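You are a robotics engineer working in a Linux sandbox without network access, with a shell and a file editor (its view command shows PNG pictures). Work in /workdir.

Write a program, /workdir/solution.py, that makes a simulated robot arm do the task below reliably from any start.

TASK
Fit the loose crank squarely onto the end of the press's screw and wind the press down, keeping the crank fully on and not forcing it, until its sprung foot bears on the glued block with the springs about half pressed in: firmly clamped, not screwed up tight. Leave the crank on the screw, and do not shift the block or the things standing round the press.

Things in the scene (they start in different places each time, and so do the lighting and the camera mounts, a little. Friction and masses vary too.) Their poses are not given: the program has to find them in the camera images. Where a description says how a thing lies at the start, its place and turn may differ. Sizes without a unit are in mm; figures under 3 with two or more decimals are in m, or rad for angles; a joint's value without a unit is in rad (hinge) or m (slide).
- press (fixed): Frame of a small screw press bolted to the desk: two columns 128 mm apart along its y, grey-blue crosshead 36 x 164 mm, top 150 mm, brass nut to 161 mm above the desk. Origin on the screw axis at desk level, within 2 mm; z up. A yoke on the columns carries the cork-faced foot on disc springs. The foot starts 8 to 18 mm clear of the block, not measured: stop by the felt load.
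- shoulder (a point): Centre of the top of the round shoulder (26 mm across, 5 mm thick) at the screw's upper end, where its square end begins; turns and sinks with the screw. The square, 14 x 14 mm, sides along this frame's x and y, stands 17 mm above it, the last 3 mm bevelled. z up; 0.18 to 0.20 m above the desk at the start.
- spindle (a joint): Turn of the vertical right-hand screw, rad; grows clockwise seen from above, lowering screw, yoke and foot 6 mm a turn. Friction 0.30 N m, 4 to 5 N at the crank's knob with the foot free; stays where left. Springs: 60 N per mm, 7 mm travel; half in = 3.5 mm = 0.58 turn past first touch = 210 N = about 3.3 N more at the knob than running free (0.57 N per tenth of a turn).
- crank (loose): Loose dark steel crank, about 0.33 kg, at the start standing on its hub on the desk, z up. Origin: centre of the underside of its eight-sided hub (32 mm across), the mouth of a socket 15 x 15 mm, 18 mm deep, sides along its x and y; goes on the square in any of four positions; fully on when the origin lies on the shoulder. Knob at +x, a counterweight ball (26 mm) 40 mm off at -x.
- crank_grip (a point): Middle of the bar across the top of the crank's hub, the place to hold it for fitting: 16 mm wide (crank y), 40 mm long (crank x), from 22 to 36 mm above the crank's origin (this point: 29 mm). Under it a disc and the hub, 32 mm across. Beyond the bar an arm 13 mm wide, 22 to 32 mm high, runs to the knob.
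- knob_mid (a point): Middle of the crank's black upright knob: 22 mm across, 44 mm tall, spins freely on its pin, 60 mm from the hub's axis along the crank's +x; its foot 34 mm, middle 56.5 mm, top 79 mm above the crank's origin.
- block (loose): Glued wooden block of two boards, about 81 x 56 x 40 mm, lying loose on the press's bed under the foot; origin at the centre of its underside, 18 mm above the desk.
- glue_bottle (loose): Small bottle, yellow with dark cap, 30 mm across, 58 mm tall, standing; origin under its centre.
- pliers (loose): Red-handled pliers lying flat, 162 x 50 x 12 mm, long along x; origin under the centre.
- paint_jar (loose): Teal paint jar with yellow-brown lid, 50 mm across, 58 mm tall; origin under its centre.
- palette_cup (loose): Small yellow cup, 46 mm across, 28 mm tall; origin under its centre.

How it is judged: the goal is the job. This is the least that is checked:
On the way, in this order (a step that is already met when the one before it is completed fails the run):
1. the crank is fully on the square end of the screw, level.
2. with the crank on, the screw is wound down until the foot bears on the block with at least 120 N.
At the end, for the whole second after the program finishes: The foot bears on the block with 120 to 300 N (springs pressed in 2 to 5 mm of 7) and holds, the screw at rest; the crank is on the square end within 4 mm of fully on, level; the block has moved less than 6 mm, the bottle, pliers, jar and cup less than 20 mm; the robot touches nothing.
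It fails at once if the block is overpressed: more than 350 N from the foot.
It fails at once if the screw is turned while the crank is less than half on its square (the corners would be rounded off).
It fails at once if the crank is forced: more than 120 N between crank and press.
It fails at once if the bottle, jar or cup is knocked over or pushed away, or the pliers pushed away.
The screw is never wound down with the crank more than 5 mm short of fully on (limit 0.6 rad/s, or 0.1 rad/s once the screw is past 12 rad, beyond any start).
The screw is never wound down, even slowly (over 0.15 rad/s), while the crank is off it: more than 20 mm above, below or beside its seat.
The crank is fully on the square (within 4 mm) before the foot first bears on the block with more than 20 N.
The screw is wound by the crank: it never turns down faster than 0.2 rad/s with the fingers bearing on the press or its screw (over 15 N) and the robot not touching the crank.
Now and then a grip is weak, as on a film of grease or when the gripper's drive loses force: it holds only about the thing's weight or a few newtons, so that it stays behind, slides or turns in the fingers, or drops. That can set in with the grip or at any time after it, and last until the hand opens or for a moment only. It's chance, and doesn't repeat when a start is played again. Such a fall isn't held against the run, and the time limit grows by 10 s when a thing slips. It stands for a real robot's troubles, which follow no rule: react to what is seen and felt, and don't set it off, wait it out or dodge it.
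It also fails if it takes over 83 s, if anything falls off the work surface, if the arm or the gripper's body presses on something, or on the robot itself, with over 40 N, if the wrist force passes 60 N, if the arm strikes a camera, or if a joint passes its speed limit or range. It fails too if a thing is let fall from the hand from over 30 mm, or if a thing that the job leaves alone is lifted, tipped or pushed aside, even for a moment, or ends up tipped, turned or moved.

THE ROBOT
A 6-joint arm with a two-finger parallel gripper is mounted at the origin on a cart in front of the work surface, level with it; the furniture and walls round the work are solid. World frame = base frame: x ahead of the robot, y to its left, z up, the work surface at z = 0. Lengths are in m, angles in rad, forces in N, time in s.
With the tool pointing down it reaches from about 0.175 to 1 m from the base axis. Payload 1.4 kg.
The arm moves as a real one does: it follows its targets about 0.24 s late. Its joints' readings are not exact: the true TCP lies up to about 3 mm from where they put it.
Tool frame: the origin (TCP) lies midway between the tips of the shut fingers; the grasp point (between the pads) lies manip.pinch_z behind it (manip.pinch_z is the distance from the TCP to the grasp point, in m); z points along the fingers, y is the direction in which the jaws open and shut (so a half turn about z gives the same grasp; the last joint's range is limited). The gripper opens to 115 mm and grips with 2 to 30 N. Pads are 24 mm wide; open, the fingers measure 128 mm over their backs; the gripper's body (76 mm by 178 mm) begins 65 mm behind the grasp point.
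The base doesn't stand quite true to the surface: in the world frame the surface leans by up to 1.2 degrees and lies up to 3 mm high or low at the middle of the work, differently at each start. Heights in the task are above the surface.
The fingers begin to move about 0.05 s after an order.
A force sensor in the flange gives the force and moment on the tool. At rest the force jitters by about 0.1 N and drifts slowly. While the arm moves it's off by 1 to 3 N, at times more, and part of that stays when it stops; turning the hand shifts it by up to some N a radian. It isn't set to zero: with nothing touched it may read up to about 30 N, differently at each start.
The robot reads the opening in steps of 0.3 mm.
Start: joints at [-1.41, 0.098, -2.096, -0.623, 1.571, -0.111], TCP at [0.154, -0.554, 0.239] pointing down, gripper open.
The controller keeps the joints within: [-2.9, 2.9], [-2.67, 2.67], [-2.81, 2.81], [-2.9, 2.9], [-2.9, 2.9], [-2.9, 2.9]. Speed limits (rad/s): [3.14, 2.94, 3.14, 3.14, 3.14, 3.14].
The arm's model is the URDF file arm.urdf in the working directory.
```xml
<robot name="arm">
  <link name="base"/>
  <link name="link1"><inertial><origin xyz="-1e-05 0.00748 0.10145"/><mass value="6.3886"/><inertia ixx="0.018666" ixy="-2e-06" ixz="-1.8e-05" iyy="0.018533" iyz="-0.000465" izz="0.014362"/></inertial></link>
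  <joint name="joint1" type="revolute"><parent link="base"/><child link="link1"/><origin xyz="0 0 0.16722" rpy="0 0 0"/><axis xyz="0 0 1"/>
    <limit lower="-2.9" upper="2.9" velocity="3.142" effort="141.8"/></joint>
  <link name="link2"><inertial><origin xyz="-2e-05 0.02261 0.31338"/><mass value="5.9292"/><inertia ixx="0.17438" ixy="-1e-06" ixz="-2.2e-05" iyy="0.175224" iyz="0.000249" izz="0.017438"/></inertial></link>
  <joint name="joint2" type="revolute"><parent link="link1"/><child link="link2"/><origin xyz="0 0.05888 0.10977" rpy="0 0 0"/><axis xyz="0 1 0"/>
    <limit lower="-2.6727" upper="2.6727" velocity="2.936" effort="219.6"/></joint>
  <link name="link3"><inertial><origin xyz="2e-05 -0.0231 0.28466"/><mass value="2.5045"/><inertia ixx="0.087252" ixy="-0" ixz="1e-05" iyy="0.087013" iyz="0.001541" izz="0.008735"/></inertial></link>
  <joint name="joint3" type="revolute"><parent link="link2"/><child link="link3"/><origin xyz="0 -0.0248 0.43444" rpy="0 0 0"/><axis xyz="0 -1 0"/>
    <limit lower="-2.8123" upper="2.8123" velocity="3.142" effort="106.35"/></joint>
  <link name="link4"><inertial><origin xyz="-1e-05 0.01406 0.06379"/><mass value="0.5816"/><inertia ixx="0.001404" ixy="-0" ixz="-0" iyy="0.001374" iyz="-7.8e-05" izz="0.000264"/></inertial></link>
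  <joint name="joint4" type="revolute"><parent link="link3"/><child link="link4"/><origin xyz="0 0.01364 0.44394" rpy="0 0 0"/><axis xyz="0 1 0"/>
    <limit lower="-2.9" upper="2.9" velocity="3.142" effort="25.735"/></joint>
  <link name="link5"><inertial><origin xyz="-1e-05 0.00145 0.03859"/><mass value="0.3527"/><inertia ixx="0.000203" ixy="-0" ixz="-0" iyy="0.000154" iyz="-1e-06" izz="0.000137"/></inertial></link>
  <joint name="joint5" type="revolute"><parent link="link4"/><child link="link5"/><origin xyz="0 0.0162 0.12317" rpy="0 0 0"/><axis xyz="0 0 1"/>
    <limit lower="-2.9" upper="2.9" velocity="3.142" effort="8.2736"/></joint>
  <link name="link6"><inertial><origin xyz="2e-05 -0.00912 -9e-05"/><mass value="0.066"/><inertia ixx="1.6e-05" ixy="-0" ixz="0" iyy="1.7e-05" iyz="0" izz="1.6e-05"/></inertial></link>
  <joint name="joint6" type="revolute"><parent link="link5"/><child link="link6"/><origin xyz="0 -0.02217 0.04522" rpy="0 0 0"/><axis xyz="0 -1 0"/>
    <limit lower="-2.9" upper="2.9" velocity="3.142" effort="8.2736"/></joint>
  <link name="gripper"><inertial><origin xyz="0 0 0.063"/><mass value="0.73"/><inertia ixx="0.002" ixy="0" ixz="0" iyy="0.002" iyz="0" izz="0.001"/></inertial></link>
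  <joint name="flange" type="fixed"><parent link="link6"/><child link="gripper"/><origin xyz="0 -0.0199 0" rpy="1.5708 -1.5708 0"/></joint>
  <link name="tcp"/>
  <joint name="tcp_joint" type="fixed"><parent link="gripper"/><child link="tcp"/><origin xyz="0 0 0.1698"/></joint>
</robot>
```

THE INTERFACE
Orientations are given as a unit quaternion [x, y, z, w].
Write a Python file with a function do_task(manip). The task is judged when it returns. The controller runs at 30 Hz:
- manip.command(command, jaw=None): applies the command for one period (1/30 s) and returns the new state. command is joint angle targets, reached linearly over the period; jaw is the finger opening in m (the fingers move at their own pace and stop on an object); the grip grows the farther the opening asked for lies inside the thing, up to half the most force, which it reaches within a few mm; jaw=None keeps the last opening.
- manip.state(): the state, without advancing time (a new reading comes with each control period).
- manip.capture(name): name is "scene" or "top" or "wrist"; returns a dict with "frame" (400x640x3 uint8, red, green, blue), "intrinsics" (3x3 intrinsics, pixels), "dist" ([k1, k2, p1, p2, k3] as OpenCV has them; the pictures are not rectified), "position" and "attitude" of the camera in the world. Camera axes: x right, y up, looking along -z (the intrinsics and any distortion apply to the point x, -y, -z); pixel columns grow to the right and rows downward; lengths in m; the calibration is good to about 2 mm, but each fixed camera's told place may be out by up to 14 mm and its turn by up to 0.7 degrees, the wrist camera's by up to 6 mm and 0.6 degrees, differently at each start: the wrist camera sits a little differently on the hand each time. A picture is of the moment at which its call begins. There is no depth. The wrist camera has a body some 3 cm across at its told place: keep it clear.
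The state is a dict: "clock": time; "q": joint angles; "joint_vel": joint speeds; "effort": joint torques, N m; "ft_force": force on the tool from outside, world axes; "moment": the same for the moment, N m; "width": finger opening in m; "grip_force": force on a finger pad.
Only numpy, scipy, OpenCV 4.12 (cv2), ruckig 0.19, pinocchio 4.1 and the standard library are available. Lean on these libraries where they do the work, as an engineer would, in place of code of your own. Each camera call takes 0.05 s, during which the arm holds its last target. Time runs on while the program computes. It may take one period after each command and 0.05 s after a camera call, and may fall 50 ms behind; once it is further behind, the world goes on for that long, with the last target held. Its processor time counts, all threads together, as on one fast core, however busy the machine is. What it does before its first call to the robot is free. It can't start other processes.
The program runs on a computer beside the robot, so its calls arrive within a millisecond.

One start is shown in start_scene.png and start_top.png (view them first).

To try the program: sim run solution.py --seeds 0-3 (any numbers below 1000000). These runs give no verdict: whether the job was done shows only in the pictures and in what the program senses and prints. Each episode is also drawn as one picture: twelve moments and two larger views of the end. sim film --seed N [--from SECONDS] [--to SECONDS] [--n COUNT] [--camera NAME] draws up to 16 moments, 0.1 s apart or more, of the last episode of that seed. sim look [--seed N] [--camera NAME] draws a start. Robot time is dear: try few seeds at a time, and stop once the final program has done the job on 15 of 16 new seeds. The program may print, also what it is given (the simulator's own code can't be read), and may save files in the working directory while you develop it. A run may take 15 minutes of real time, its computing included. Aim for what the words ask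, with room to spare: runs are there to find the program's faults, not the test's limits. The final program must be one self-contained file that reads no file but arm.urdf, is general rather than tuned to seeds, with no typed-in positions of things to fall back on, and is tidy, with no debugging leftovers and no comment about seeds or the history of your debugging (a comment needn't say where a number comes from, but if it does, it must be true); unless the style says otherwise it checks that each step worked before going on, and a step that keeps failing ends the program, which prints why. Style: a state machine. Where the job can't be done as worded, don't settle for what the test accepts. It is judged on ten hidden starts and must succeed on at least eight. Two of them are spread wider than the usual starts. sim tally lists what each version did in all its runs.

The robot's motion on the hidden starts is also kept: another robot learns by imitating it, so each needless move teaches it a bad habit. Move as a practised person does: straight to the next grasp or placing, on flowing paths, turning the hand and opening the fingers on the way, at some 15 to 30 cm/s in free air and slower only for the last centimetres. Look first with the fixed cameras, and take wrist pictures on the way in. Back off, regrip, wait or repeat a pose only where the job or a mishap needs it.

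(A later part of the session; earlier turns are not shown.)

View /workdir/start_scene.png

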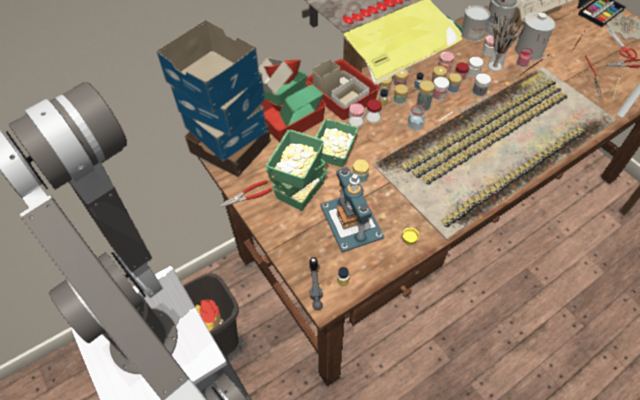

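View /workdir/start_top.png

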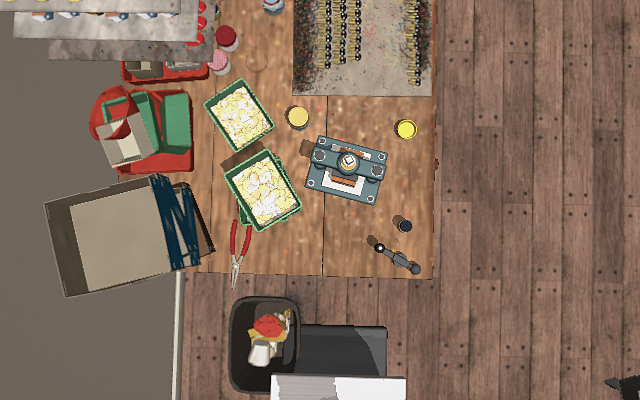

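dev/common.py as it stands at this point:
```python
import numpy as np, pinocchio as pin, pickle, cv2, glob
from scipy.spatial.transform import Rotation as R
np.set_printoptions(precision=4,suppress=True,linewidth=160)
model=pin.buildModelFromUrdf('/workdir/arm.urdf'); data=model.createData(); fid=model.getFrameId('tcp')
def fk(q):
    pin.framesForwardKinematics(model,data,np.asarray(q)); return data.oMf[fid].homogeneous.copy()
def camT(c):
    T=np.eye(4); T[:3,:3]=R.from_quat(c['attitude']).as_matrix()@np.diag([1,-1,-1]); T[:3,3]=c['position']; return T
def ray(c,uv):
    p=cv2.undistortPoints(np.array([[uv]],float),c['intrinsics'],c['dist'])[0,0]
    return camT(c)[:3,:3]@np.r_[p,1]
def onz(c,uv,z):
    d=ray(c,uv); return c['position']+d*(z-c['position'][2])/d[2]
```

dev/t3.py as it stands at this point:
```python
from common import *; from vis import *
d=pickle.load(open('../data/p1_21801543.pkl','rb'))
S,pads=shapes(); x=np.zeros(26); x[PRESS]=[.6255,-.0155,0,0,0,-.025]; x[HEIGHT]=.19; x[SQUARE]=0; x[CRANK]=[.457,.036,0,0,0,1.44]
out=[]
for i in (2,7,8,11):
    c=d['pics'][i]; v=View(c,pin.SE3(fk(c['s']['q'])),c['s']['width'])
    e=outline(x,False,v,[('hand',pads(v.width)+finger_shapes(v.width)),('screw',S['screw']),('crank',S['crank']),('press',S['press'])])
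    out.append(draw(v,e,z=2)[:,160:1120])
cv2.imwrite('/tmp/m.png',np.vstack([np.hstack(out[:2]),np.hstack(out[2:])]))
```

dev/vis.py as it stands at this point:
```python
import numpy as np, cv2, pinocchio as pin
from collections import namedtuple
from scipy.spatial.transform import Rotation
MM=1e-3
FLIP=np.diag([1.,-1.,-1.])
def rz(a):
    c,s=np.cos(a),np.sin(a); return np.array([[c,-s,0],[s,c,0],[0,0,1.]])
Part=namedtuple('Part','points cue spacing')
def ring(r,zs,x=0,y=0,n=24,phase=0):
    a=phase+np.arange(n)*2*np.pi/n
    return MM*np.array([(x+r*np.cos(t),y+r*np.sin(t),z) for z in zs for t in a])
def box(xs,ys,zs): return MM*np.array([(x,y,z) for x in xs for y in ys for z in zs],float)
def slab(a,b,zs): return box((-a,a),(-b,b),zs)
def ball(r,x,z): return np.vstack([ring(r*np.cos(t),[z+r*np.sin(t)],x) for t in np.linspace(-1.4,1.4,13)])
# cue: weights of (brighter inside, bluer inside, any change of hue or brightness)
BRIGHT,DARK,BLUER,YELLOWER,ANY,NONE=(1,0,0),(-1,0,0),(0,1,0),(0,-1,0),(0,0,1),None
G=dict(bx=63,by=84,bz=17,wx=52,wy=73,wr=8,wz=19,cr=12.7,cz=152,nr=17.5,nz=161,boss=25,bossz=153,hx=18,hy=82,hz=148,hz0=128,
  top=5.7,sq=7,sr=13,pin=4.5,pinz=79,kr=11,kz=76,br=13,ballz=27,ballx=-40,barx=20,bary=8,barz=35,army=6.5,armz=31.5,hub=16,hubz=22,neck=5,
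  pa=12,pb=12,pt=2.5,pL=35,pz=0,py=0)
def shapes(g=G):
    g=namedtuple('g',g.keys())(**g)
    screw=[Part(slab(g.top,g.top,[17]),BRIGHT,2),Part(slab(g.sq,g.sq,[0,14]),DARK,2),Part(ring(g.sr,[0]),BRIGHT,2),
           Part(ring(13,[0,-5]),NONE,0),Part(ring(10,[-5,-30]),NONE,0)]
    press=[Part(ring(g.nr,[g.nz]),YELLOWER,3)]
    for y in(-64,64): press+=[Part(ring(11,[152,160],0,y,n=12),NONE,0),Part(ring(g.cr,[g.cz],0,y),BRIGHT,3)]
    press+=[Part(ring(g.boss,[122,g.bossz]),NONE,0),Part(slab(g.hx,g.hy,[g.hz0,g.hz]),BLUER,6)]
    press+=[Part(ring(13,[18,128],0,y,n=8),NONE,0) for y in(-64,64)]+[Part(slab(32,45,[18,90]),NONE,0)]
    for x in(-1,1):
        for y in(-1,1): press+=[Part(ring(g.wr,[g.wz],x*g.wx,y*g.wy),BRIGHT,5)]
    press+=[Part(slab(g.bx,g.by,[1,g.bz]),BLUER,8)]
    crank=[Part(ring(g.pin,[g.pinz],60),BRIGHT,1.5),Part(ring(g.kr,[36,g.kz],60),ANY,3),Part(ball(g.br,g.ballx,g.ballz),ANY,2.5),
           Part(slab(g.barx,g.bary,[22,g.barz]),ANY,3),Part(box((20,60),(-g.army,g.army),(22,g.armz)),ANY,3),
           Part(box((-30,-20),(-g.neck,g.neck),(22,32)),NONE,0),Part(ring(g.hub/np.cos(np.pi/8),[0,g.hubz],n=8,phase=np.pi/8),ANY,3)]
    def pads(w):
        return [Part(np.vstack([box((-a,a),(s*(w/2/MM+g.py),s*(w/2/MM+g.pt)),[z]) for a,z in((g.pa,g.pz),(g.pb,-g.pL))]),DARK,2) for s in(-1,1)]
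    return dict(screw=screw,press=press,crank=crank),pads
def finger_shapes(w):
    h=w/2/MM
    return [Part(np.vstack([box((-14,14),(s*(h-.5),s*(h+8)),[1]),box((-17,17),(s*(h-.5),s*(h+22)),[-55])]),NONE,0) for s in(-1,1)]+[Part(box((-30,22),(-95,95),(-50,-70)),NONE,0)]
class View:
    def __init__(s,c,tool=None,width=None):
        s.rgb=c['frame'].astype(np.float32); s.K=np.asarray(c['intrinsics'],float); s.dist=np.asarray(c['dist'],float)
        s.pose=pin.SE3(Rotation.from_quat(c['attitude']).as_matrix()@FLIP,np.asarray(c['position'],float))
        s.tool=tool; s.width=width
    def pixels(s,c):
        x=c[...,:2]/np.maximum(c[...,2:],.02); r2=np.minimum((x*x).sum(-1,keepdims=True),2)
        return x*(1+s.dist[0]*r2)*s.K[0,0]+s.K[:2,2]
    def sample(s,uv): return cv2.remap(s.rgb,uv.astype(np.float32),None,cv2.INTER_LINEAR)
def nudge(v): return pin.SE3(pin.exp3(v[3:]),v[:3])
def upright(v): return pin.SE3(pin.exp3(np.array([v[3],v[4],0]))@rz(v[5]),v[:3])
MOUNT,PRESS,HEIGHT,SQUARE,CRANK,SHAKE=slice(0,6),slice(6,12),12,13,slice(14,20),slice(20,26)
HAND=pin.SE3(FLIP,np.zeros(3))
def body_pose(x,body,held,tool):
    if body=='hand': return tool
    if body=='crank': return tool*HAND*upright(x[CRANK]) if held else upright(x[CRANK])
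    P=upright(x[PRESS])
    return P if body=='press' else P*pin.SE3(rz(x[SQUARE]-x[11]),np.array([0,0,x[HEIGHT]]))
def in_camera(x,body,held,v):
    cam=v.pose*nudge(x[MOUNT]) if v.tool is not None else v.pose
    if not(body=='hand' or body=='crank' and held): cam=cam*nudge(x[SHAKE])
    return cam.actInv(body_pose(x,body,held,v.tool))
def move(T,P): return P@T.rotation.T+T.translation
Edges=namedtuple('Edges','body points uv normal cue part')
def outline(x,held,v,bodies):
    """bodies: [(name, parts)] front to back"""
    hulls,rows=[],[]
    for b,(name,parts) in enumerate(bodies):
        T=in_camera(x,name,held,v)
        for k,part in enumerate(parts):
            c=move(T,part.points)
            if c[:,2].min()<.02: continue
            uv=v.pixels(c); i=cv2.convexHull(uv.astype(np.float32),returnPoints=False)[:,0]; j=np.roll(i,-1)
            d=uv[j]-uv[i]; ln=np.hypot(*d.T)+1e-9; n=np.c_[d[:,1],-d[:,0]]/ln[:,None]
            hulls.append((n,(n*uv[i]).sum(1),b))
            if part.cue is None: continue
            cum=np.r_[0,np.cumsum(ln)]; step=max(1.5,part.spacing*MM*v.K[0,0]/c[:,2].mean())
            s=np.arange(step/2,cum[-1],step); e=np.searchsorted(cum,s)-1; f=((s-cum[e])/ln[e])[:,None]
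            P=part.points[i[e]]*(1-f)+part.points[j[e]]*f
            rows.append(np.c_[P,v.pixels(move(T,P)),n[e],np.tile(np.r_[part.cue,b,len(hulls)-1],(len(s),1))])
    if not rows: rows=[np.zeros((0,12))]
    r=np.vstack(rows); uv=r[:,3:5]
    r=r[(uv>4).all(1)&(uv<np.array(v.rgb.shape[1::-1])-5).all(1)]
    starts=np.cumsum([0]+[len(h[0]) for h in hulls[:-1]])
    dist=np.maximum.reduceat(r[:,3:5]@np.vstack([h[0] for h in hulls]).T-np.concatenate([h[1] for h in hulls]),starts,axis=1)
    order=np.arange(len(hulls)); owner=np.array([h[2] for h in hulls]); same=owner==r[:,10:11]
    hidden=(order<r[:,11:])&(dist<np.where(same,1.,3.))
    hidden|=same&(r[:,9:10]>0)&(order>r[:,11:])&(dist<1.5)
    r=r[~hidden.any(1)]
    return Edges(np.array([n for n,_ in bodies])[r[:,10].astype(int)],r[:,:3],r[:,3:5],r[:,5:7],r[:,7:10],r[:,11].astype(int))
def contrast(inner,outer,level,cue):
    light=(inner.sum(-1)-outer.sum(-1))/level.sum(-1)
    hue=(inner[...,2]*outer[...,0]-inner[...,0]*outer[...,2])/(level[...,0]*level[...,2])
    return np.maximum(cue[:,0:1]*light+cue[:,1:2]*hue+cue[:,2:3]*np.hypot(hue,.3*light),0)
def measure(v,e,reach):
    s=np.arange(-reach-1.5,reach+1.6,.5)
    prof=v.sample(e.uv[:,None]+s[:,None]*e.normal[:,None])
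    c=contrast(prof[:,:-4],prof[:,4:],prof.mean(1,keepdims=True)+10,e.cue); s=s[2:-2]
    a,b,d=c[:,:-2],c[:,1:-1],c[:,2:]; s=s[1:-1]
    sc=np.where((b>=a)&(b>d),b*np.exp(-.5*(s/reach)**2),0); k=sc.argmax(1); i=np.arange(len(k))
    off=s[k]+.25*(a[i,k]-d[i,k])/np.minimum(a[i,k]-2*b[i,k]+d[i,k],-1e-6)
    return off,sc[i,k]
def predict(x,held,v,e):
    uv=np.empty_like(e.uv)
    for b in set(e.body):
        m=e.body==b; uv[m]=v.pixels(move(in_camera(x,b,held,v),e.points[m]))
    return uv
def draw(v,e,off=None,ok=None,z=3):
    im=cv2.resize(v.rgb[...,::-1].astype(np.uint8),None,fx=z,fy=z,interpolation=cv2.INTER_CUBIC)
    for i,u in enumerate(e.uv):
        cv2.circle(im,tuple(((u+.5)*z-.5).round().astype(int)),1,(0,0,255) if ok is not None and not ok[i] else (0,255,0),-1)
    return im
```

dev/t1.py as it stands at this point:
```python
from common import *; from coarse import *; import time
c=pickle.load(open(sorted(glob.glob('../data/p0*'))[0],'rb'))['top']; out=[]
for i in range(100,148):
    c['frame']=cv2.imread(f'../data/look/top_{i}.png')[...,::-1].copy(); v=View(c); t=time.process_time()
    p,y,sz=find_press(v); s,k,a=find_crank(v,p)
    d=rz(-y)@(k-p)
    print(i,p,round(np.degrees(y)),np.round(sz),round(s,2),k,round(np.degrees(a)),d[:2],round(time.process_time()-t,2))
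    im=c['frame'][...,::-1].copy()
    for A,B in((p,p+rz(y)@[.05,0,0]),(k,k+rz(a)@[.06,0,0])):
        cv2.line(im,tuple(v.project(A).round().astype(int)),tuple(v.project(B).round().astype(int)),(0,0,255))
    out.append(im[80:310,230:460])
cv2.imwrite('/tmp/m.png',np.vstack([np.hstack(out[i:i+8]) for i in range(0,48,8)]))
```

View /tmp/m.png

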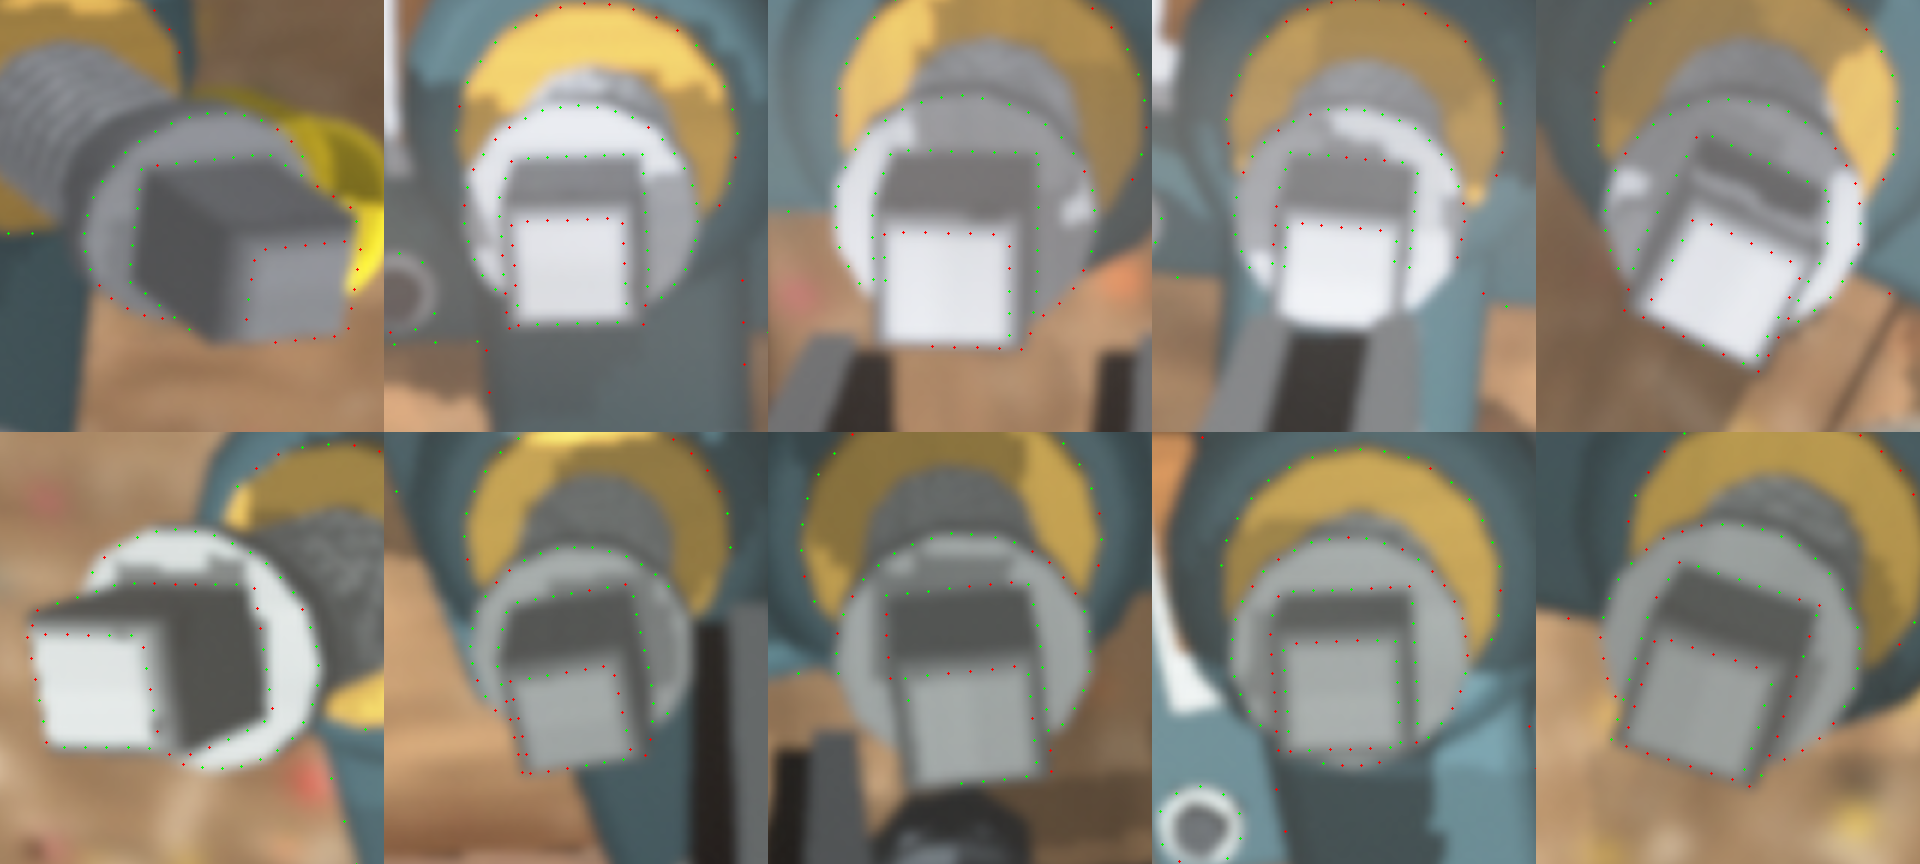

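```bash
cd /workdir/dev; sed -i "s/Part(slab(g.top,g.top,\[17\]),BRIGHT,2)/Part(np.vstack([slab(g.top,g.top,[17]),slab(g.mid,g.mid,[g.midz])]),BRIGHT,2)/; s/top=5.7,/top=5.5,mid=6,midz=15,nz0=159,/; s/ring(g.nr,\[g.nz\])/ring(g.nr,[g.nz0,g.nz])/" vis.py; sed -i 's#)))/.0003#)))/.002#' cal.py; python cal.py | tail -4; python - <<'E'
from common import *
d=pickle.load(open('../data/p1_21801543.pkl','rb'))
def tri(obs):
    A=0;b=0
    for c,uv in obs:
        r=ray(c,uv); r/=np.linalg.norm(r); M=np.eye(3)-np.outer(r,r); A=A+M; b=b+M@c['position']
    return np.linalg.solve(A,b)
print(tri([(d['pics'][3],(426,110)),(d['pics'][7],(592,127)),(d['pics'][8],(163,47))]))
E
```

```text
2.5 6358 0.19921003340116883
{'bx': 64.41, 'by': 85.47, 'bz': 8.07, 'wx': 52.08, 'wy': 73.07, 'wr': 8.51, 'wz': 12.25, 'cr': 12.88, 'cz': 150.15, 'nr': 16.61, 'nz': 161, 'boss': 25, 'bossz': 153, 'hx': 17.4, 'hy': 81.3, 'hz': 144.65, 'hz0': 128, 'top': 5.13, 'mid': 5.53, 'midz': 15.08, 'nz0': 153.77, 'sq': 7, 'sr': 12.73, 'pin': 4.35, 'pinz': 79, 'kr': 10.44, 'kz': 73.57, 'br': 12.65, 'ballz': 26.86, 'ballx': -40.11, 'barx': 19.6, 'bary': 8, 'barz': 32.83, 'army': 6.13, 'armz': 29.75, 'hub': 16, 'hubz': 22, 'neck': 5, 'pa': 10.98, 'pb': 10.87, 'pt': 2.78, 'pL': 46.9, 'pz': 0, 'py': 0}
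[-2.2132  0.732   4.5035 -2.4252  7.0908 -5.8066] [ 0.6288 -0.0178  0.0019  0.0101 -0.0178 -0.0267  0.1888 -0.0246] [ 0.459   0.034  -0.0014  0.0105 -0.0177  1.4451]
[-3.2776 -0.982   1.3155  1.2664  0.3833 -7.7062] [ 0.6282 -0.0779  0.0001 -0.0009 -0.0138  0.2506  0.1911  0.0992] [ 0.5008 -0.0871 -0.0028 -0.0011 -0.0137  4.8636]
[0.5476 0.091  0.1749]
```

```bash
cd /workdir/dev; cat > part1.py <<'E'
"""Fit the loose crank onto the press's screw and wind the press down until its springs are half in.

The top camera finds the press and the crank. Wrist pictures taken on the way refine both by
fitting models of their outlines, and the wrist force guides the fitting and the winding.
A pose is a vector [x, y, z, tilt about x, tilt about y, yaw] of an upright frame.
"""
from collections import namedtuple

import cv2
import numpy as np
import pinocchio as pin
import ruckig
from scipy.spatial.transform import Rotation

cv2.setNumThreads(1)

MM = 1e-3
DT = 1 / 30
TURN = 2 * np.pi
FLIP = pin.SE3(np.diag([1.0, -1.0, -1.0]), np.zeros(3))


def turned(yaw):
    return pin.exp3(np.array([0.0, 0.0, yaw]))


def frame(pose):
    return pin.SE3(pin.exp3(np.array([pose[3], pose[4], 0.0])) @ turned(pose[5]), pose[:3])


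def pose_of(placement, yaw_near=0.0):
    """The inverse of frame(), with the yaw taken within half a turn of yaw_near."""
    up = placement.rotation[:, 2]
    tilt = np.array([-up[1], up[0], 0.0]) / np.sinc(np.arccos(np.clip(up[2], -0.99, 1)) / np.pi)
    level = pin.exp3(-tilt) @ placement.rotation
    yaw = yaw_near + wrap(np.arctan2(level[1, 0], level[0, 0]) - yaw_near)
    return np.r_[placement.translation, tilt[:2], yaw]


def wrap(angle, period=TURN):
    return (angle + period / 2) % period - period / 2


def carry(placement, points):
    return points @ placement.rotation.T + placement.translation


# ---------------------------------------------------------------- outline models
# A thing is a list of convex parts, the upper ones first; sizes are in mm. A part's cue tells how it
# stands out from what lies behind it; a part without a cue only hides others. Sizes that the task
# doesn't give, and those of rounded edges, were measured in wrist pictures.

Part = namedtuple("Part", "points cue spacing", defaults=(None, None))
BRIGHTER, DARKER, BLUER, YELLOWER, DIFFERENT = (1, 0, 0), (-1, 0, 0), (0, 1, 0), (0, -1, 0), (0, 0, 1)


def box(xs, ys, zs):
    return MM * np.array([(x, y, z) for x in xs for y in ys for z in zs], float)


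def slab(half_x, half_y, zs):
    return box((-half_x, half_x), (-half_y, half_y), zs)


def drum(radius, zs, x=0, y=0, sides=24):
    angles = (np.arange(sides) + 0.5) * TURN / sides
    return MM * np.array([(x + radius * np.cos(a), y + radius * np.sin(a), z) for z in zs for a in angles])


def ball(radius, x, z):
    return np.vstack([drum(radius * np.cos(a), [z + radius * np.sin(a)], x) for a in np.linspace(-1.4, 1.4, 13)])


SHAPES = {
    "screw": [
        Part(np.vstack([slab(5.2, 5.2, [17]), slab(5.6, 5.6, [15])]), BRIGHTER, 2),  # bevelled tip
        Part(slab(7, 7, [0, 14]), DARKER, 2),  # square
        Part(drum(12.7, [0]), BRIGHTER, 2),  # shoulder
        Part(drum(13, [0, -5], sides=12)),
        Part(drum(10, [-5, -30], sides=12)),
    ],
    "press": [
        Part(drum(16.6, [156, 161]), YELLOWER, 3),  # brass nut
        *[Part(drum(11, [152, 160], 0, y, 8)) for y in (-64, 64)],  # column nuts
        *[Part(drum(12.9, [152], 0, y), BRIGHTER, 3) for y in (-64, 64)],  # their washers
        Part(drum(25, [122, 153], sides=12)),  # boss
        Part(slab(17.4, 81.3, [130, 146.6]), BLUER, 8),  # crosshead
        *[Part(drum(13, [18, 128], 0, y, 8)) for y in (-64, 64)],  # columns
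        Part(slab(32, 45, [18, 90])),  # foot and block
        *[Part(drum(8.5, [14.2], x, y), BRIGHTER, 6) for x in (-52.1, 52.1) for y in (-73.1, 73.1)],  # washers
        Part(slab(64.4, 85.5, [3, 10]), BLUER, 10),  # bed
    ],
    "crank": [
        Part(drum(4.35, [79], 60), BRIGHTER, 1.5),  # the knob's pin
        Part(drum(10.45, [36, 74], 60), DIFFERENT, 3),  # knob
        Part(ball(12.65, -40, 27), DIFFERENT, 2.5),
        Part(slab(19.6, 8, [22, 33]), DIFFERENT, 3),  # bar
        Part(box((20, 60), (-6.1, 6.1), (22, 30)), DIFFERENT, 3),  # arm
        Part(box((-30, -20), (-5, 5), (22, 32))),  # the ball's neck
        Part(drum(17.3, [0, 22], sides=8), DIFFERENT, 3),  # hub
    ],
}


def hand_shape(width, with_pads):
    """Pads, fingers and their carriage in the tool frame."""
    half = width / 2 / MM
    pads = [Part(box((-10.9, 10.9), (s * half, s * (half + 2.8)), (0, -46.9)), DARKER, 2) for s in (-1, 1)]
    fingers = [Part(np.vstack([box((-13, 13), (s * half, s * (half + 7)), [1]),
                               box((-16, 16), (s * half, s * (half + 20)), [-55])])) for s in (-1, 1)]
    return (pads if with_pads else []) + fingers + [Part(box((-30, 22), (-95, 95), (-50, -70)))]


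# ---------------------------------------------------------------- pictures

class View:
    """A picture and its camera; tool and width are given for the wrist camera only."""

    def __init__(self, shot, tool=None, width=None):
        self.rgb = shot["frame"].astype(np.float32)
        self.matrix = np.asarray(shot["intrinsics"], float)
        self.radial = np.asarray(shot["dist"], float)[[0, 1, 4]]
        attitude = Rotation.from_quat(shot["attitude"]).as_matrix()
        self.camera = pin.SE3(attitude, np.asarray(shot["position"], float)) * FLIP
        self.tool, self.width = tool, width

    def pixels(self, points):
        """Pixels of points given in the camera's frame."""
        flat = points[..., :2] / np.maximum(points[..., 2:], 0.02)
        r2 = np.minimum(flat[..., :1] ** 2 + flat[..., 1:] ** 2, 2.0)
        k1, k2, k3 = self.radial
        return flat * (1 + r2 * (k1 + r2 * (k2 + r2 * k3))) * self.matrix.diagonal()[:2] + self.matrix[:2, 2]

    def colours(self, pixels):
        return cv2.remap(self.rgb, pixels.astype(np.float32), None, cv2.INTER_LINEAR)

    def plan(self, height):
        """The work area as a map at the given height: colours, and each cell's place."""
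        xs, ys = np.meshgrid(np.arange(0.26, 0.9, CELL), np.arange(-0.34, 0.34, CELL))
        places = np.dstack([xs, ys, np.full_like(xs, height)])
        return self.colours(self.pixels(carry(self.camera.inverse(), places))) + 4, places


CELL = 2 * MM


def template(distance, half_size, yaw):
    """Mean inside a shape minus the mean in a band round it; distance(x, y) is negative inside."""
    ys, xs = np.mgrid[-half_size:half_size + 1, -half_size:half_size + 1] * CELL / MM
    d = distance(xs * np.cos(yaw) + ys * np.sin(yaw), ys * np.cos(yaw) - xs * np.sin(yaw))
    inside, band = d < 0, (d > 2) & (d < 10)
    return (inside / inside.sum() - band / band.sum()).astype(np.float32)


def bed_distance(x, y):
    return np.maximum(abs(x) - 64, abs(y) - 85)


def crank_distance(x, y):
    return np.minimum.reduce([np.hypot(x, y) - 16, np.hypot(x + 40, y) - 13, np.hypot(x - 60, y) - 11,
                              np.hypot(x - np.clip(x, -40, 60), y) - 6.5])


BED_TEMPLATES = [(yaw, template(bed_distance, 58, yaw)) for yaw in np.radians(np.arange(-90, 90, 6))]
CRANK_TEMPLATES = [(yaw, template(crank_distance, 42, yaw)) for yaw in np.radians(np.arange(-180, 180, 7.5))]


def find(view, templates, height):
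    """Best match of a grey or grey-blue shape on the brown desk: score (1 is perfect), x, y, yaw."""
    rgb, places = view.plan(height)
    red, green, blue = np.log(rgb).transpose(2, 0, 1)
    steel = np.clip((blue - red + 0.4) / 0.3, 0, 1) * np.clip((0.3 - green + blue) / 0.15, 0, 1)
    best = (-np.inf,)
    for yaw, kernel in templates:
        _, score, _, (col, row) = cv2.minMaxLoc(cv2.filter2D(steel, -1, kernel))
        best = max(best, (score, *places[row, col, :2], yaw))
    return best


def contrast(inner, outer, level, cue):
    """How well the colour step from outer to inner meets the cue; a shadow's edge has no step in hue."""
    light = ((inner - outer) @ np.ones(3, np.float32)) / (level @ np.ones(3, np.float32))
    hue = (inner[..., 2] * outer[..., 0] - inner[..., 0] * outer[..., 2]) / (level[..., 0] * level[..., 2])
    return np.maximum(cue[:, :1] * light + cue[:, 1:2] * hue + cue[:, 2:] * np.sqrt(hue ** 2 + 0.09 * light ** 2), 0)


# ---------------------------------------------------------------- tracking

Edges = namedtuple("Edges", "thing points pixels normals cues")
MOUNT, PRESS, HEIGHT, SQUARE, CRANK, SHAKE = slice(0, 6), slice(6, 12), 12, 13, slice(14, 20), slice(20, 26)


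def subset(edges, keep):
    return Edges(*(field[keep] for field in edges))


class Tracker:
    """Iterated Kalman filter on the outlines seen in the pictures.

    Its state: the error of the wrist camera's mount, the press's pose, the shoulder's height, the
    square's yaw, the crank's pose (in the hand's frame while it is held), and the error in the place
    of the camera that took the latest picture.
    """

    MIN_EDGES = 20
    MIN_SUPPORT = 0.5

    def __init__(self):
        self.x = np.zeros(26)
        self.cov = np.eye(26)
        self.held = False
        self.square_seen = False
        self.assume(MOUNT, np.zeros(6), [3 * MM] * 3 + [0.006] * 3)
        self.assume(slice(HEIGHT, SQUARE + 1), [0.19, 0.0], [6 * MM, 0.08])

    def assume(self, where, value, sigma):
        self.x[where] = value
        self.cov[where, :] = self.cov[:, where] = 0
        self.cov[where, where] = np.diag(np.square(sigma))

    def loosen(self, where, sigma):
        self.cov[where, where] += np.diag(np.square(sigma))

    def sigma(self, where):
        return np.sqrt(self.cov.diagonal()[where])

    def placement(self, thing, tool=None, x=None):
        x = self.x if x is None else x
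        if thing == "hand":
            return tool
        if thing == "crank":
            return tool * FLIP * frame(x[CRANK]) if self.held else frame(x[CRANK])
        press = frame(x[PRESS])
        if thing == "press":
            return press
        return press * pin.SE3(turned(x[SQUARE] - x[PRESS][5]), np.array([0, 0, x[HEIGHT]]))

    def in_camera(self, thing, view, x):
        camera = view.camera if view.tool is None else view.camera * pin.exp6(x[MOUNT])
        if not (thing == "hand" or thing == "crank" and self.held):
            camera = camera * pin.exp6(x[SHAKE])
        return camera.actInv(self.placement(thing, view.tool, x))

    def outline(self, view, scene, x):
        """Visible outline points of the scene, a dict of shapes, the nearest first."""
        normals, offsets, owners, rows = [], [], [], [np.zeros((0, 11))]
        for thing, parts in scene.items():
            placement = self.in_camera(thing, view, x)
            for part in parts:
                points = carry(placement, part.points)
                if points[:, 2].min() < 0.02:
                    continue
                corners = view.pixels(points)
                a = cv2.convexHull(corners.astype(np.float32), returnPoints=False)[:, 0]
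                b = np.append(a[1:], a[0])
                sides = corners[b] - corners[a]
                lengths = np.hypot(*sides.T) + 1e-9
                normals.append(sides[:, ::-1] * [1, -1] / lengths[:, None])
                offsets.append((normals[-1] * corners[a]).sum(1))
                owners.append(thing)
                if part.cue is not None:
                    ends = np.cumsum(lengths)
                    step = max(1.5, part.spacing * MM * view.matrix[0, 0] / points[0, 2])
                    along = np.arange(step / 2, ends[-1], step)
                    i = np.searchsorted(ends, along)
                    back = ((ends[i] - along) / lengths[i])[:, None]
                    rows.append(np.hstack([part.points[a[i]] * back + part.points[b[i]] * (1 - back),
                                           view.pixels(points[a[i]] * back + points[b[i]] * (1 - back)),
                                           normals[-1][i], np.tile((*part.cue, len(owners) - 1), (len(i), 1))]))
        rows, owners = np.vstack(rows), np.array(owners)
        rows = rows[((rows[:, 3:5] > 4) & (rows[:, 3:5] < np.array(view.rgb.shape[1::-1]) - 5)).all(1)]
        index = rows[:, 10].astype(int)
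        starts = np.cumsum([0] + [len(n) for n in normals[:-1]])
        outside = np.maximum.reduceat(rows[:, 3:5] @ np.vstack(normals).T - np.concatenate(offsets), starts, axis=1)
        order = np.arange(len(owners)) - index[:, None]
        same = owners == owners[index, None]
        covered = (order < 0) & (outside < np.where(same, 1.0, 3.0))
        merged = (order > 0) & same & (rows[:, 9:10] > 0) & (outside < 1.5)
        edges = Edges(owners[index], rows[:, :3], rows[:, 3:5], rows[:, 5:7], rows[:, 7:10].astype(np.float32))
        return subset(edges, ~(covered | merged).any(1))

    def jacobian(self, view, edges, x):
        """Pixels of the edge points per unit of each state, shape (points, 2, states)."""
        result = np.zeros((len(edges.points), 2, len(x)))
        for thing in set(edges.thing):
            mine = edges.thing == thing
            moved = np.array([self.in_camera(thing, view, x + step).homogeneous[:3]
                              for step in np.vstack([np.zeros(len(x)), 1e-5 * np.eye(len(x))])])
            pixels = view.pixels(edges.points[mine] @ moved[:, :, :3].transpose(0, 2, 1) + moved[:, None, :, 3])
            result[mine] = (pixels[1:] - pixels[0]).transpose(1, 2, 0) / 1e-5
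        return result

    def search(self, view, edges, x, yaws=None):
        """Grid search along the two ways in which one thing's place in the picture is least sure.

        Returns the best score and the change of state that gives it, for each of yaws or for x itself.
        """
        root = np.linalg.cholesky(self.cov)
        shifts = self.jacobian(view, edges, x) @ root
        _, spread, ways = np.linalg.svd(shifts.mean(0), full_matrices=False)
        steps = [np.arange(-n, n + 1) * 3 / n for n in np.clip(np.ceil(2 * spread), 1, 18)]
        grid = np.stack(np.meshgrid(*steps), -1).reshape(-1, 2)
        pixels = edges.pixels[:, None] + (shifts @ ways.T @ grid.T).transpose(0, 2, 1)
        inner, outer = (view.colours(pixels + side * edges.normals[:, None]) for side in (-1.5, 1.5))
        score = np.minimum(contrast(inner, outer, (inner + outer) / 2 + 10, edges.cues), 0.35).mean(0)
        best = np.argmax(score - 0.002 * (grid ** 2).sum(1))
        return score[best], root @ ways.T @ grid[best]

    @staticmethod
    def measure(view, edges, reach):
        """Offset of the picture's edge from each point, along its normal, and whether there is one."""
        along = np.arange(-reach - 1.5, reach + 1.6, 0.5)
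        colours = view.colours(edges.pixels[:, None] + along[:, None] * edges.normals[:, None])
        step = contrast(colours[:, :-4], colours[:, 4:], colours.mean(1, keepdims=True) + 10, edges.cues)
        left, middle, right, along = step[:, :-2], step[:, 1:-1], step[:, 2:], along[3:-3]
        peaks = np.where((middle >= left) & (middle > right), middle * np.exp(-0.5 * (along / reach) ** 2), 0)
        at = np.arange(len(peaks)), peaks.argmax(1)
        bend = np.minimum(left[at] - 2 * middle[at] + right[at], -1e-6)
        return along[at[1]] + 0.25 * (left[at] - right[at]) / bend, peaks[at] > 0.07

    def update(self, view, things):
        """Fit the things to a picture. Returns, for each one in view, whether the picture bears it out."""
        self.assume(SHAKE, np.zeros(6), [8 * MM] * 3 + [0.007] * 3 if view.tool is None else [0.3 * MM] * 3 + [7e-4] * 3)
        scene = {} if view.tool is None else {"hand": hand_shape(view.width, "hand" in things)}
        lifted = self.held or self.x[CRANK][2] > 0.1
        scene.update({thing: SHAPES[thing] for thing in (("crank", "screw", "press") if lifted else ("screw", "press", "crank"))})
        x = self.x.copy()
        edges = self.outline(view, scene, x)
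        things = [thing for thing in things if (edges.thing == thing).sum() >= self.MIN_EDGES]
        if not things:
            return {}
        x += self.search(view, subset(edges, edges.thing == things[0]), x)[1]
        information = np.linalg.inv(self.cov)
        for reach in (5, 3, 2):
            edges = self.outline(view, scene, x)
            edges = subset(edges, np.isin(edges.thing, things))
            if len(edges.thing) < self.MIN_EDGES:
                return {}
            offsets, found = self.measure(view, edges, reach)
            good = found & (abs(offsets) < 1)
            support = {thing: good[edges.thing == thing].mean() for thing in set(edges.thing)}
            if reach == 2:
                found &= np.isin(edges.thing, [thing for thing in support if support[thing] >= self.MIN_SUPPORT])
            slopes = np.einsum("ni,nij->nj", edges.normals, self.jacobian(view, edges, x))
            change = np.zeros_like(x)
            for _ in range(5):
                weights = found / (1 + ((offsets - slopes @ change) / (reach / 3.5)) ** 2) ** 2
                hessian = information + slopes.T @ (slopes * weights[:, None])
                change = np.linalg.solve(hessian, slopes.T @ (weights * offsets) + information @ (self.x - x))
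            x += change
        self.support = support
        self.x, self.cov = x, np.linalg.inv(hessian)
        return {thing: share >= self.MIN_SUPPORT for thing, share in support.items()}
E
cat > t5.py <<'E'
from common import *; from part1 import *; import time
c=pickle.load(open(sorted(glob.glob('../data/p0*'))[0],'rb'))['top']; out=[]
for i in range(100,148):
    c['frame']=cv2.imread(f'../data/look/top_{i}.png')[...,::-1].copy(); v=View(c); t=time.process_time()
    p=find(v,BED_TEMPLATES,.02); k=find(v,CRANK_TEMPLATES,.03); t1=time.process_time()
    T=Tracker(); T.assume(PRESS,[p[1],p[2],0,0,0,p[3]],[.05,.05,.003,.012,.012,.06]); T.assume(CRANK,[k[1],k[2],0,0,0,k[3]],[.05,.05,.003,.012,.012,.06])
    T.search=lambda *a:(0,0)
    T.update(v,['press','crank']); 
    rel=pose_of(frame(T.x[PRESS]).actInv(frame(T.x[CRANK])))
    print(i,round(p[0],2),round(k[0],2),{str(a):round(float(b),2) for a,b in T.support.items()},rel[:2]*1e3,round(np.degrees(rel[5])),(T.x[PRESS][:2]-p[1:3])*1e3,(T.x[CRANK][:2]-k[1:3])*1e3,round(t1-t,2),round(time.process_time()-t1,3))
E
python t5.py
```

```text
100 0.85 0.84 {'press': 0.69, 'crank': 1.0} [-194.5005   -7.4636] -173 [ 6.0778 -2.5375] [ 4.4968 -3.8528] 0.34 0.022
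101 0.84 0.93 {'press': 0.84, 'crank': 1.0} [-170.2641   91.9724] -24 [11.3892  2.7573] [8.6798 2.0744] 0.35 0.021
102 0.8 0.89 {'press': 0.82, 'crank': 0.99} [-121.6402   94.4076] 158 [12.4662  2.3225] [10.4328  4.0359] 0.36 0.021
103 0.82 0.93 {'press': 0.75, 'crank': 1.0} [-123.6762   21.9685] -95 [ 9.8133 -0.7789] [6.4116 2.1179] 0.34 0.02
104 0.8 0.89 {'press': 0.85, 'crank': 1.0} [-173.2425  -47.2149] -26 [16.2097  6.7733] [14.5846  5.9514] 0.34 0.019
105 0.83 0.91 {'press': 0.83, 'crank': 1.0} [-178.8914  -38.6152] -31 [15.5503  2.3885] [11.0299  0.0406] 0.34 0.018
106 0.84 0.93 {'press': 0.68, 'crank': 0.89} [-169.3285   47.1909] 84 [3.9485 1.3541] [1.9684 1.2275] 0.35 0.018
107 0.88 0.9 {'press': 0.65, 'crank': 0.99} [-141.9007  -86.703 ] -41 [6.7708 1.3998] [ 3.4125 -0.3555] 0.34 0.018
108 0.82 0.96 {'press': 0.87, 'crank': 0.93} [-114.3988  113.9973] -67 [15.8254  0.341 ] [13.301   3.8219] 0.35 0.019
109 0.86 0.93 {'press': 0.7, 'crank': 1.0} [-181.282  -136.3926] 108 [3.0022 1.8123] [0.7909 0.9701] 0.34 0.02
110 0.83 0.91 {'press': 0.88, 'crank': 1.0} [-216.2145    5.693 ] 71 [18.0719  1.6875] [15.5405 -0.8339] 0.37 0.021
111 0.84 0.88 {'press': 0.85, 'crank': 0.97} [-123.3569  -82.6812] -83 [13.4782  5.1122] [12.1717  7.0527] 0.38 0.021
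112 0.83 0.9 {'press': 0.83, 'crank': 0.99} [-147.5798   32.0136] -83 [18.452   0.2099] [15.9126  3.5089] 0.37 0.02
113 0.81 0.87 {'press': 0.84, 'crank': 1.0} [-100.5794  149.4579] 130 [ 8.4756 -3.1248] [ 5.6565 -2.6162] 0.34 0.02
114 0.83 0.91 {'press': 0.82, 'crank': 1.0} [-168.8755  -43.6576] 98 [15.0708  1.5205] [12.3055  0.7492] 0.34 0.019
115 0.86 0.83 {'press': 0.85, 'crank': 1.0} [-205.5837  -87.4426] 113 [17.6736  2.4403] [14.6116  1.0582] 0.35 0.019
116 0.81 0.86 {'press': 0.87, 'crank': 1.0} [-180.8438  -33.9639] 126 [13.158  -1.7099] [11.9479 -2.8065] 0.36 0.022
117 0.86 0.89 {'press': 0.92, 'crank': 1.0} [-130.4244    2.2734] 66 [11.9312  6.2554] [7.0843 2.532 ] 0.36 0.018
118 0.83 0.91 {'press': 0.88, 'crank': 1.0} [-138.1468   53.9578] -146 [15.102   1.4138] [12.4379  0.0726] 0.34 0.019
119 0.83 0.89 {'press': 0.86, 'crank': 0.97} [-132.3567  -47.3169] -123 [19.0184  1.9769] [14.9126 -1.9108] 0.34 0.018
120 0.79 0.78 {'press': 0.86, 'crank': 1.0} [-113.2206   12.5403] -13 [ 8.1935 -5.8066] [ 6.4981 -3.1214] 0.34 0.019
121 0.81 0.9 {'press': 0.89, 'crank': 0.94} [-112.781   213.5147] 101 [13.314  -1.1631] [11.2311  1.1824] 0.35 0.019
122 0.83 0.81 {'press': 0.83, 'crank': 0.97} [-174.381   -21.7313] -81 [16.3328 -5.9235] [15.0478 -4.9241] 0.35 0.019
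123 0.81 0.89 {'press': 0.91, 'crank': 1.0} [-163.6104   33.7997] 159 [15.2759 -6.6971] [13.4342 -4.7688] 0.34 0.018
124 0.83 0.89 {'press': 0.8, 'crank': 0.93} [-174.394   160.4508] 92 [10.0469 -1.0257] [7.9235 0.676 ] 0.37 0.021
125 0.85 0.83 {'press': 0.84, 'crank': 1.0} [-193.3561  -88.2545] -88 [9.2462 4.3556] [5.5903 5.4132] 0.37 0.02
126 0.84 0.91 {'press': 0.86, 'crank': 0.99} [-131.1527  -16.0273] -154 [10.0022 -5.3324] [ 9.2414 -3.2576] 0.37 0.02
127 0.78 0.8 {'press': 0.84, 'crank': 1.0} [-129.9109   61.4523] 12 [7.4277 2.9012] [5.8074 3.2948] 0.35 0.019
128 0.81 0.88 {'press': 0.86, 'crank': 0.93} [-167.2586   38.0064] -173 [12.9908 -2.4324] [10.4837 -1.7836] 0.34 0.019
129 0.84 0.93 {'press': 0.66, 'crank': 0.99} [-132.7569   96.0941] 78 [4.9412 1.2171] [5.8028 0.5879] 0.38 0.02
130 0.82 0.9 {'press': 0.82, 'crank': 0.97} [-176.3934  -88.9809] -76 [14.1863 -3.638 ] [ 9.6831 -4.0941] 0.35 0.019
131 0.82 0.92 {'press': 0.81, 'crank': 1.0} [-133.7564  111.3273] -38 [15.5284  1.2125] [13.0965  0.7265] 0.37 0.02
132 0.83 0.91 {'press': 0.86, 'crank': 1.0} [-92.6047  75.6619] 76 [ 8.8378 -4.1231] [ 7.9399 -4.5135] 0.37 0.02
133 0.86 0.84 {'press': 0.82, 'crank': 1.0} [-265.1444 -107.7949] 103 [20.6784 -0.4273] [15.5844 -4.1611] 0.35 0.019
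134 0.83 0.86 {'press': 0.81, 'crank': 1.0} [-179.6744  130.472 ] -80 [10.4682  9.1521] [10.0865  6.8505] 0.38 0.023
135 0.8 0.8 {'press': 0.85, 'crank': 1.0} [-145.4334  -22.9751] 144 [16.4681  0.2085] [14.6222 -1.3376] 0.38 0.017
136 0.84 0.85 {'press': 0.86, 'crank': 0.99} [-120.3924  -49.338 ] 84 [9.4338 2.1025] [ 7.537  -2.7304] 0.34 0.021
137 0.83 0.89 {'press': 0.87, 'crank': 1.0} [-144.9786   70.4842] -24 [12.9078 -0.5161] [10.9816 -0.6052] 0.36 0.019
138 0.82 0.87 {'press': 0.85, 'crank': 0.96} [-132.5679   96.0331] -75 [14.8711 -2.1986] [10.7719 -0.9603] 0.35 0.019
139 0.85 0.86 {'press': 0.94, 'crank': 1.0} [-178.5941  -75.8783] 84 [15.4134  0.5461] [11.7031 -1.2478] 0.35 0.018
140 0.87 0.89 {'press': 0.9, 'crank': 1.0} [-148.3881  -76.0548] -142 [11.3148 -1.3964] [ 9.7254 -0.6445] 0.35 0.02
141 0.82 0.85 {'press': 0.65, 'crank': 0.89} [-172.658   -45.9827] 69 [ 5.0298 -1.8527] [ 2.9815 -0.9471] 0.35 0.02
142 0.83 0.88 {'press': 0.88, 'crank': 1.0} [-58.2059 172.7039] 109 [16.9382 -2.5744] [15.3088 -0.0334] 0.4 0.024
143 0.85 0.86 {'press': 0.89, 'crank': 0.99} [-197.1999  -94.3667] -150 [5.5518 4.5717] [ 3.8311 -0.7163] 0.38 0.021
144 0.83 0.88 {'press': 0.79, 'crank': 1.0} [-143.2861   57.179 ] 135 [12.246  -4.0666] [ 9.2477 -4.3589] 0.38 0.021
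145 0.88 0.88 {'press': 0.91, 'crank': 1.0} [-114.9201 -199.5655] -164 [17.448  -6.0723] [13.9776 -7.5383] 0.38 0.02
146 0.81 0.85 {'press': 0.78, 'crank': 0.99} [-141.3462   39.3694] 45 [10.9208 -3.8591] [ 7.163  -5.3667] 0.36 0.02
147 0.82 0.86 {'press': 0.83, 'crank': 1.0} [-129.6244   25.072 ] -156 [17.1129 -5.9974] [14.6386 -5.5564] 0.34 0.021
```

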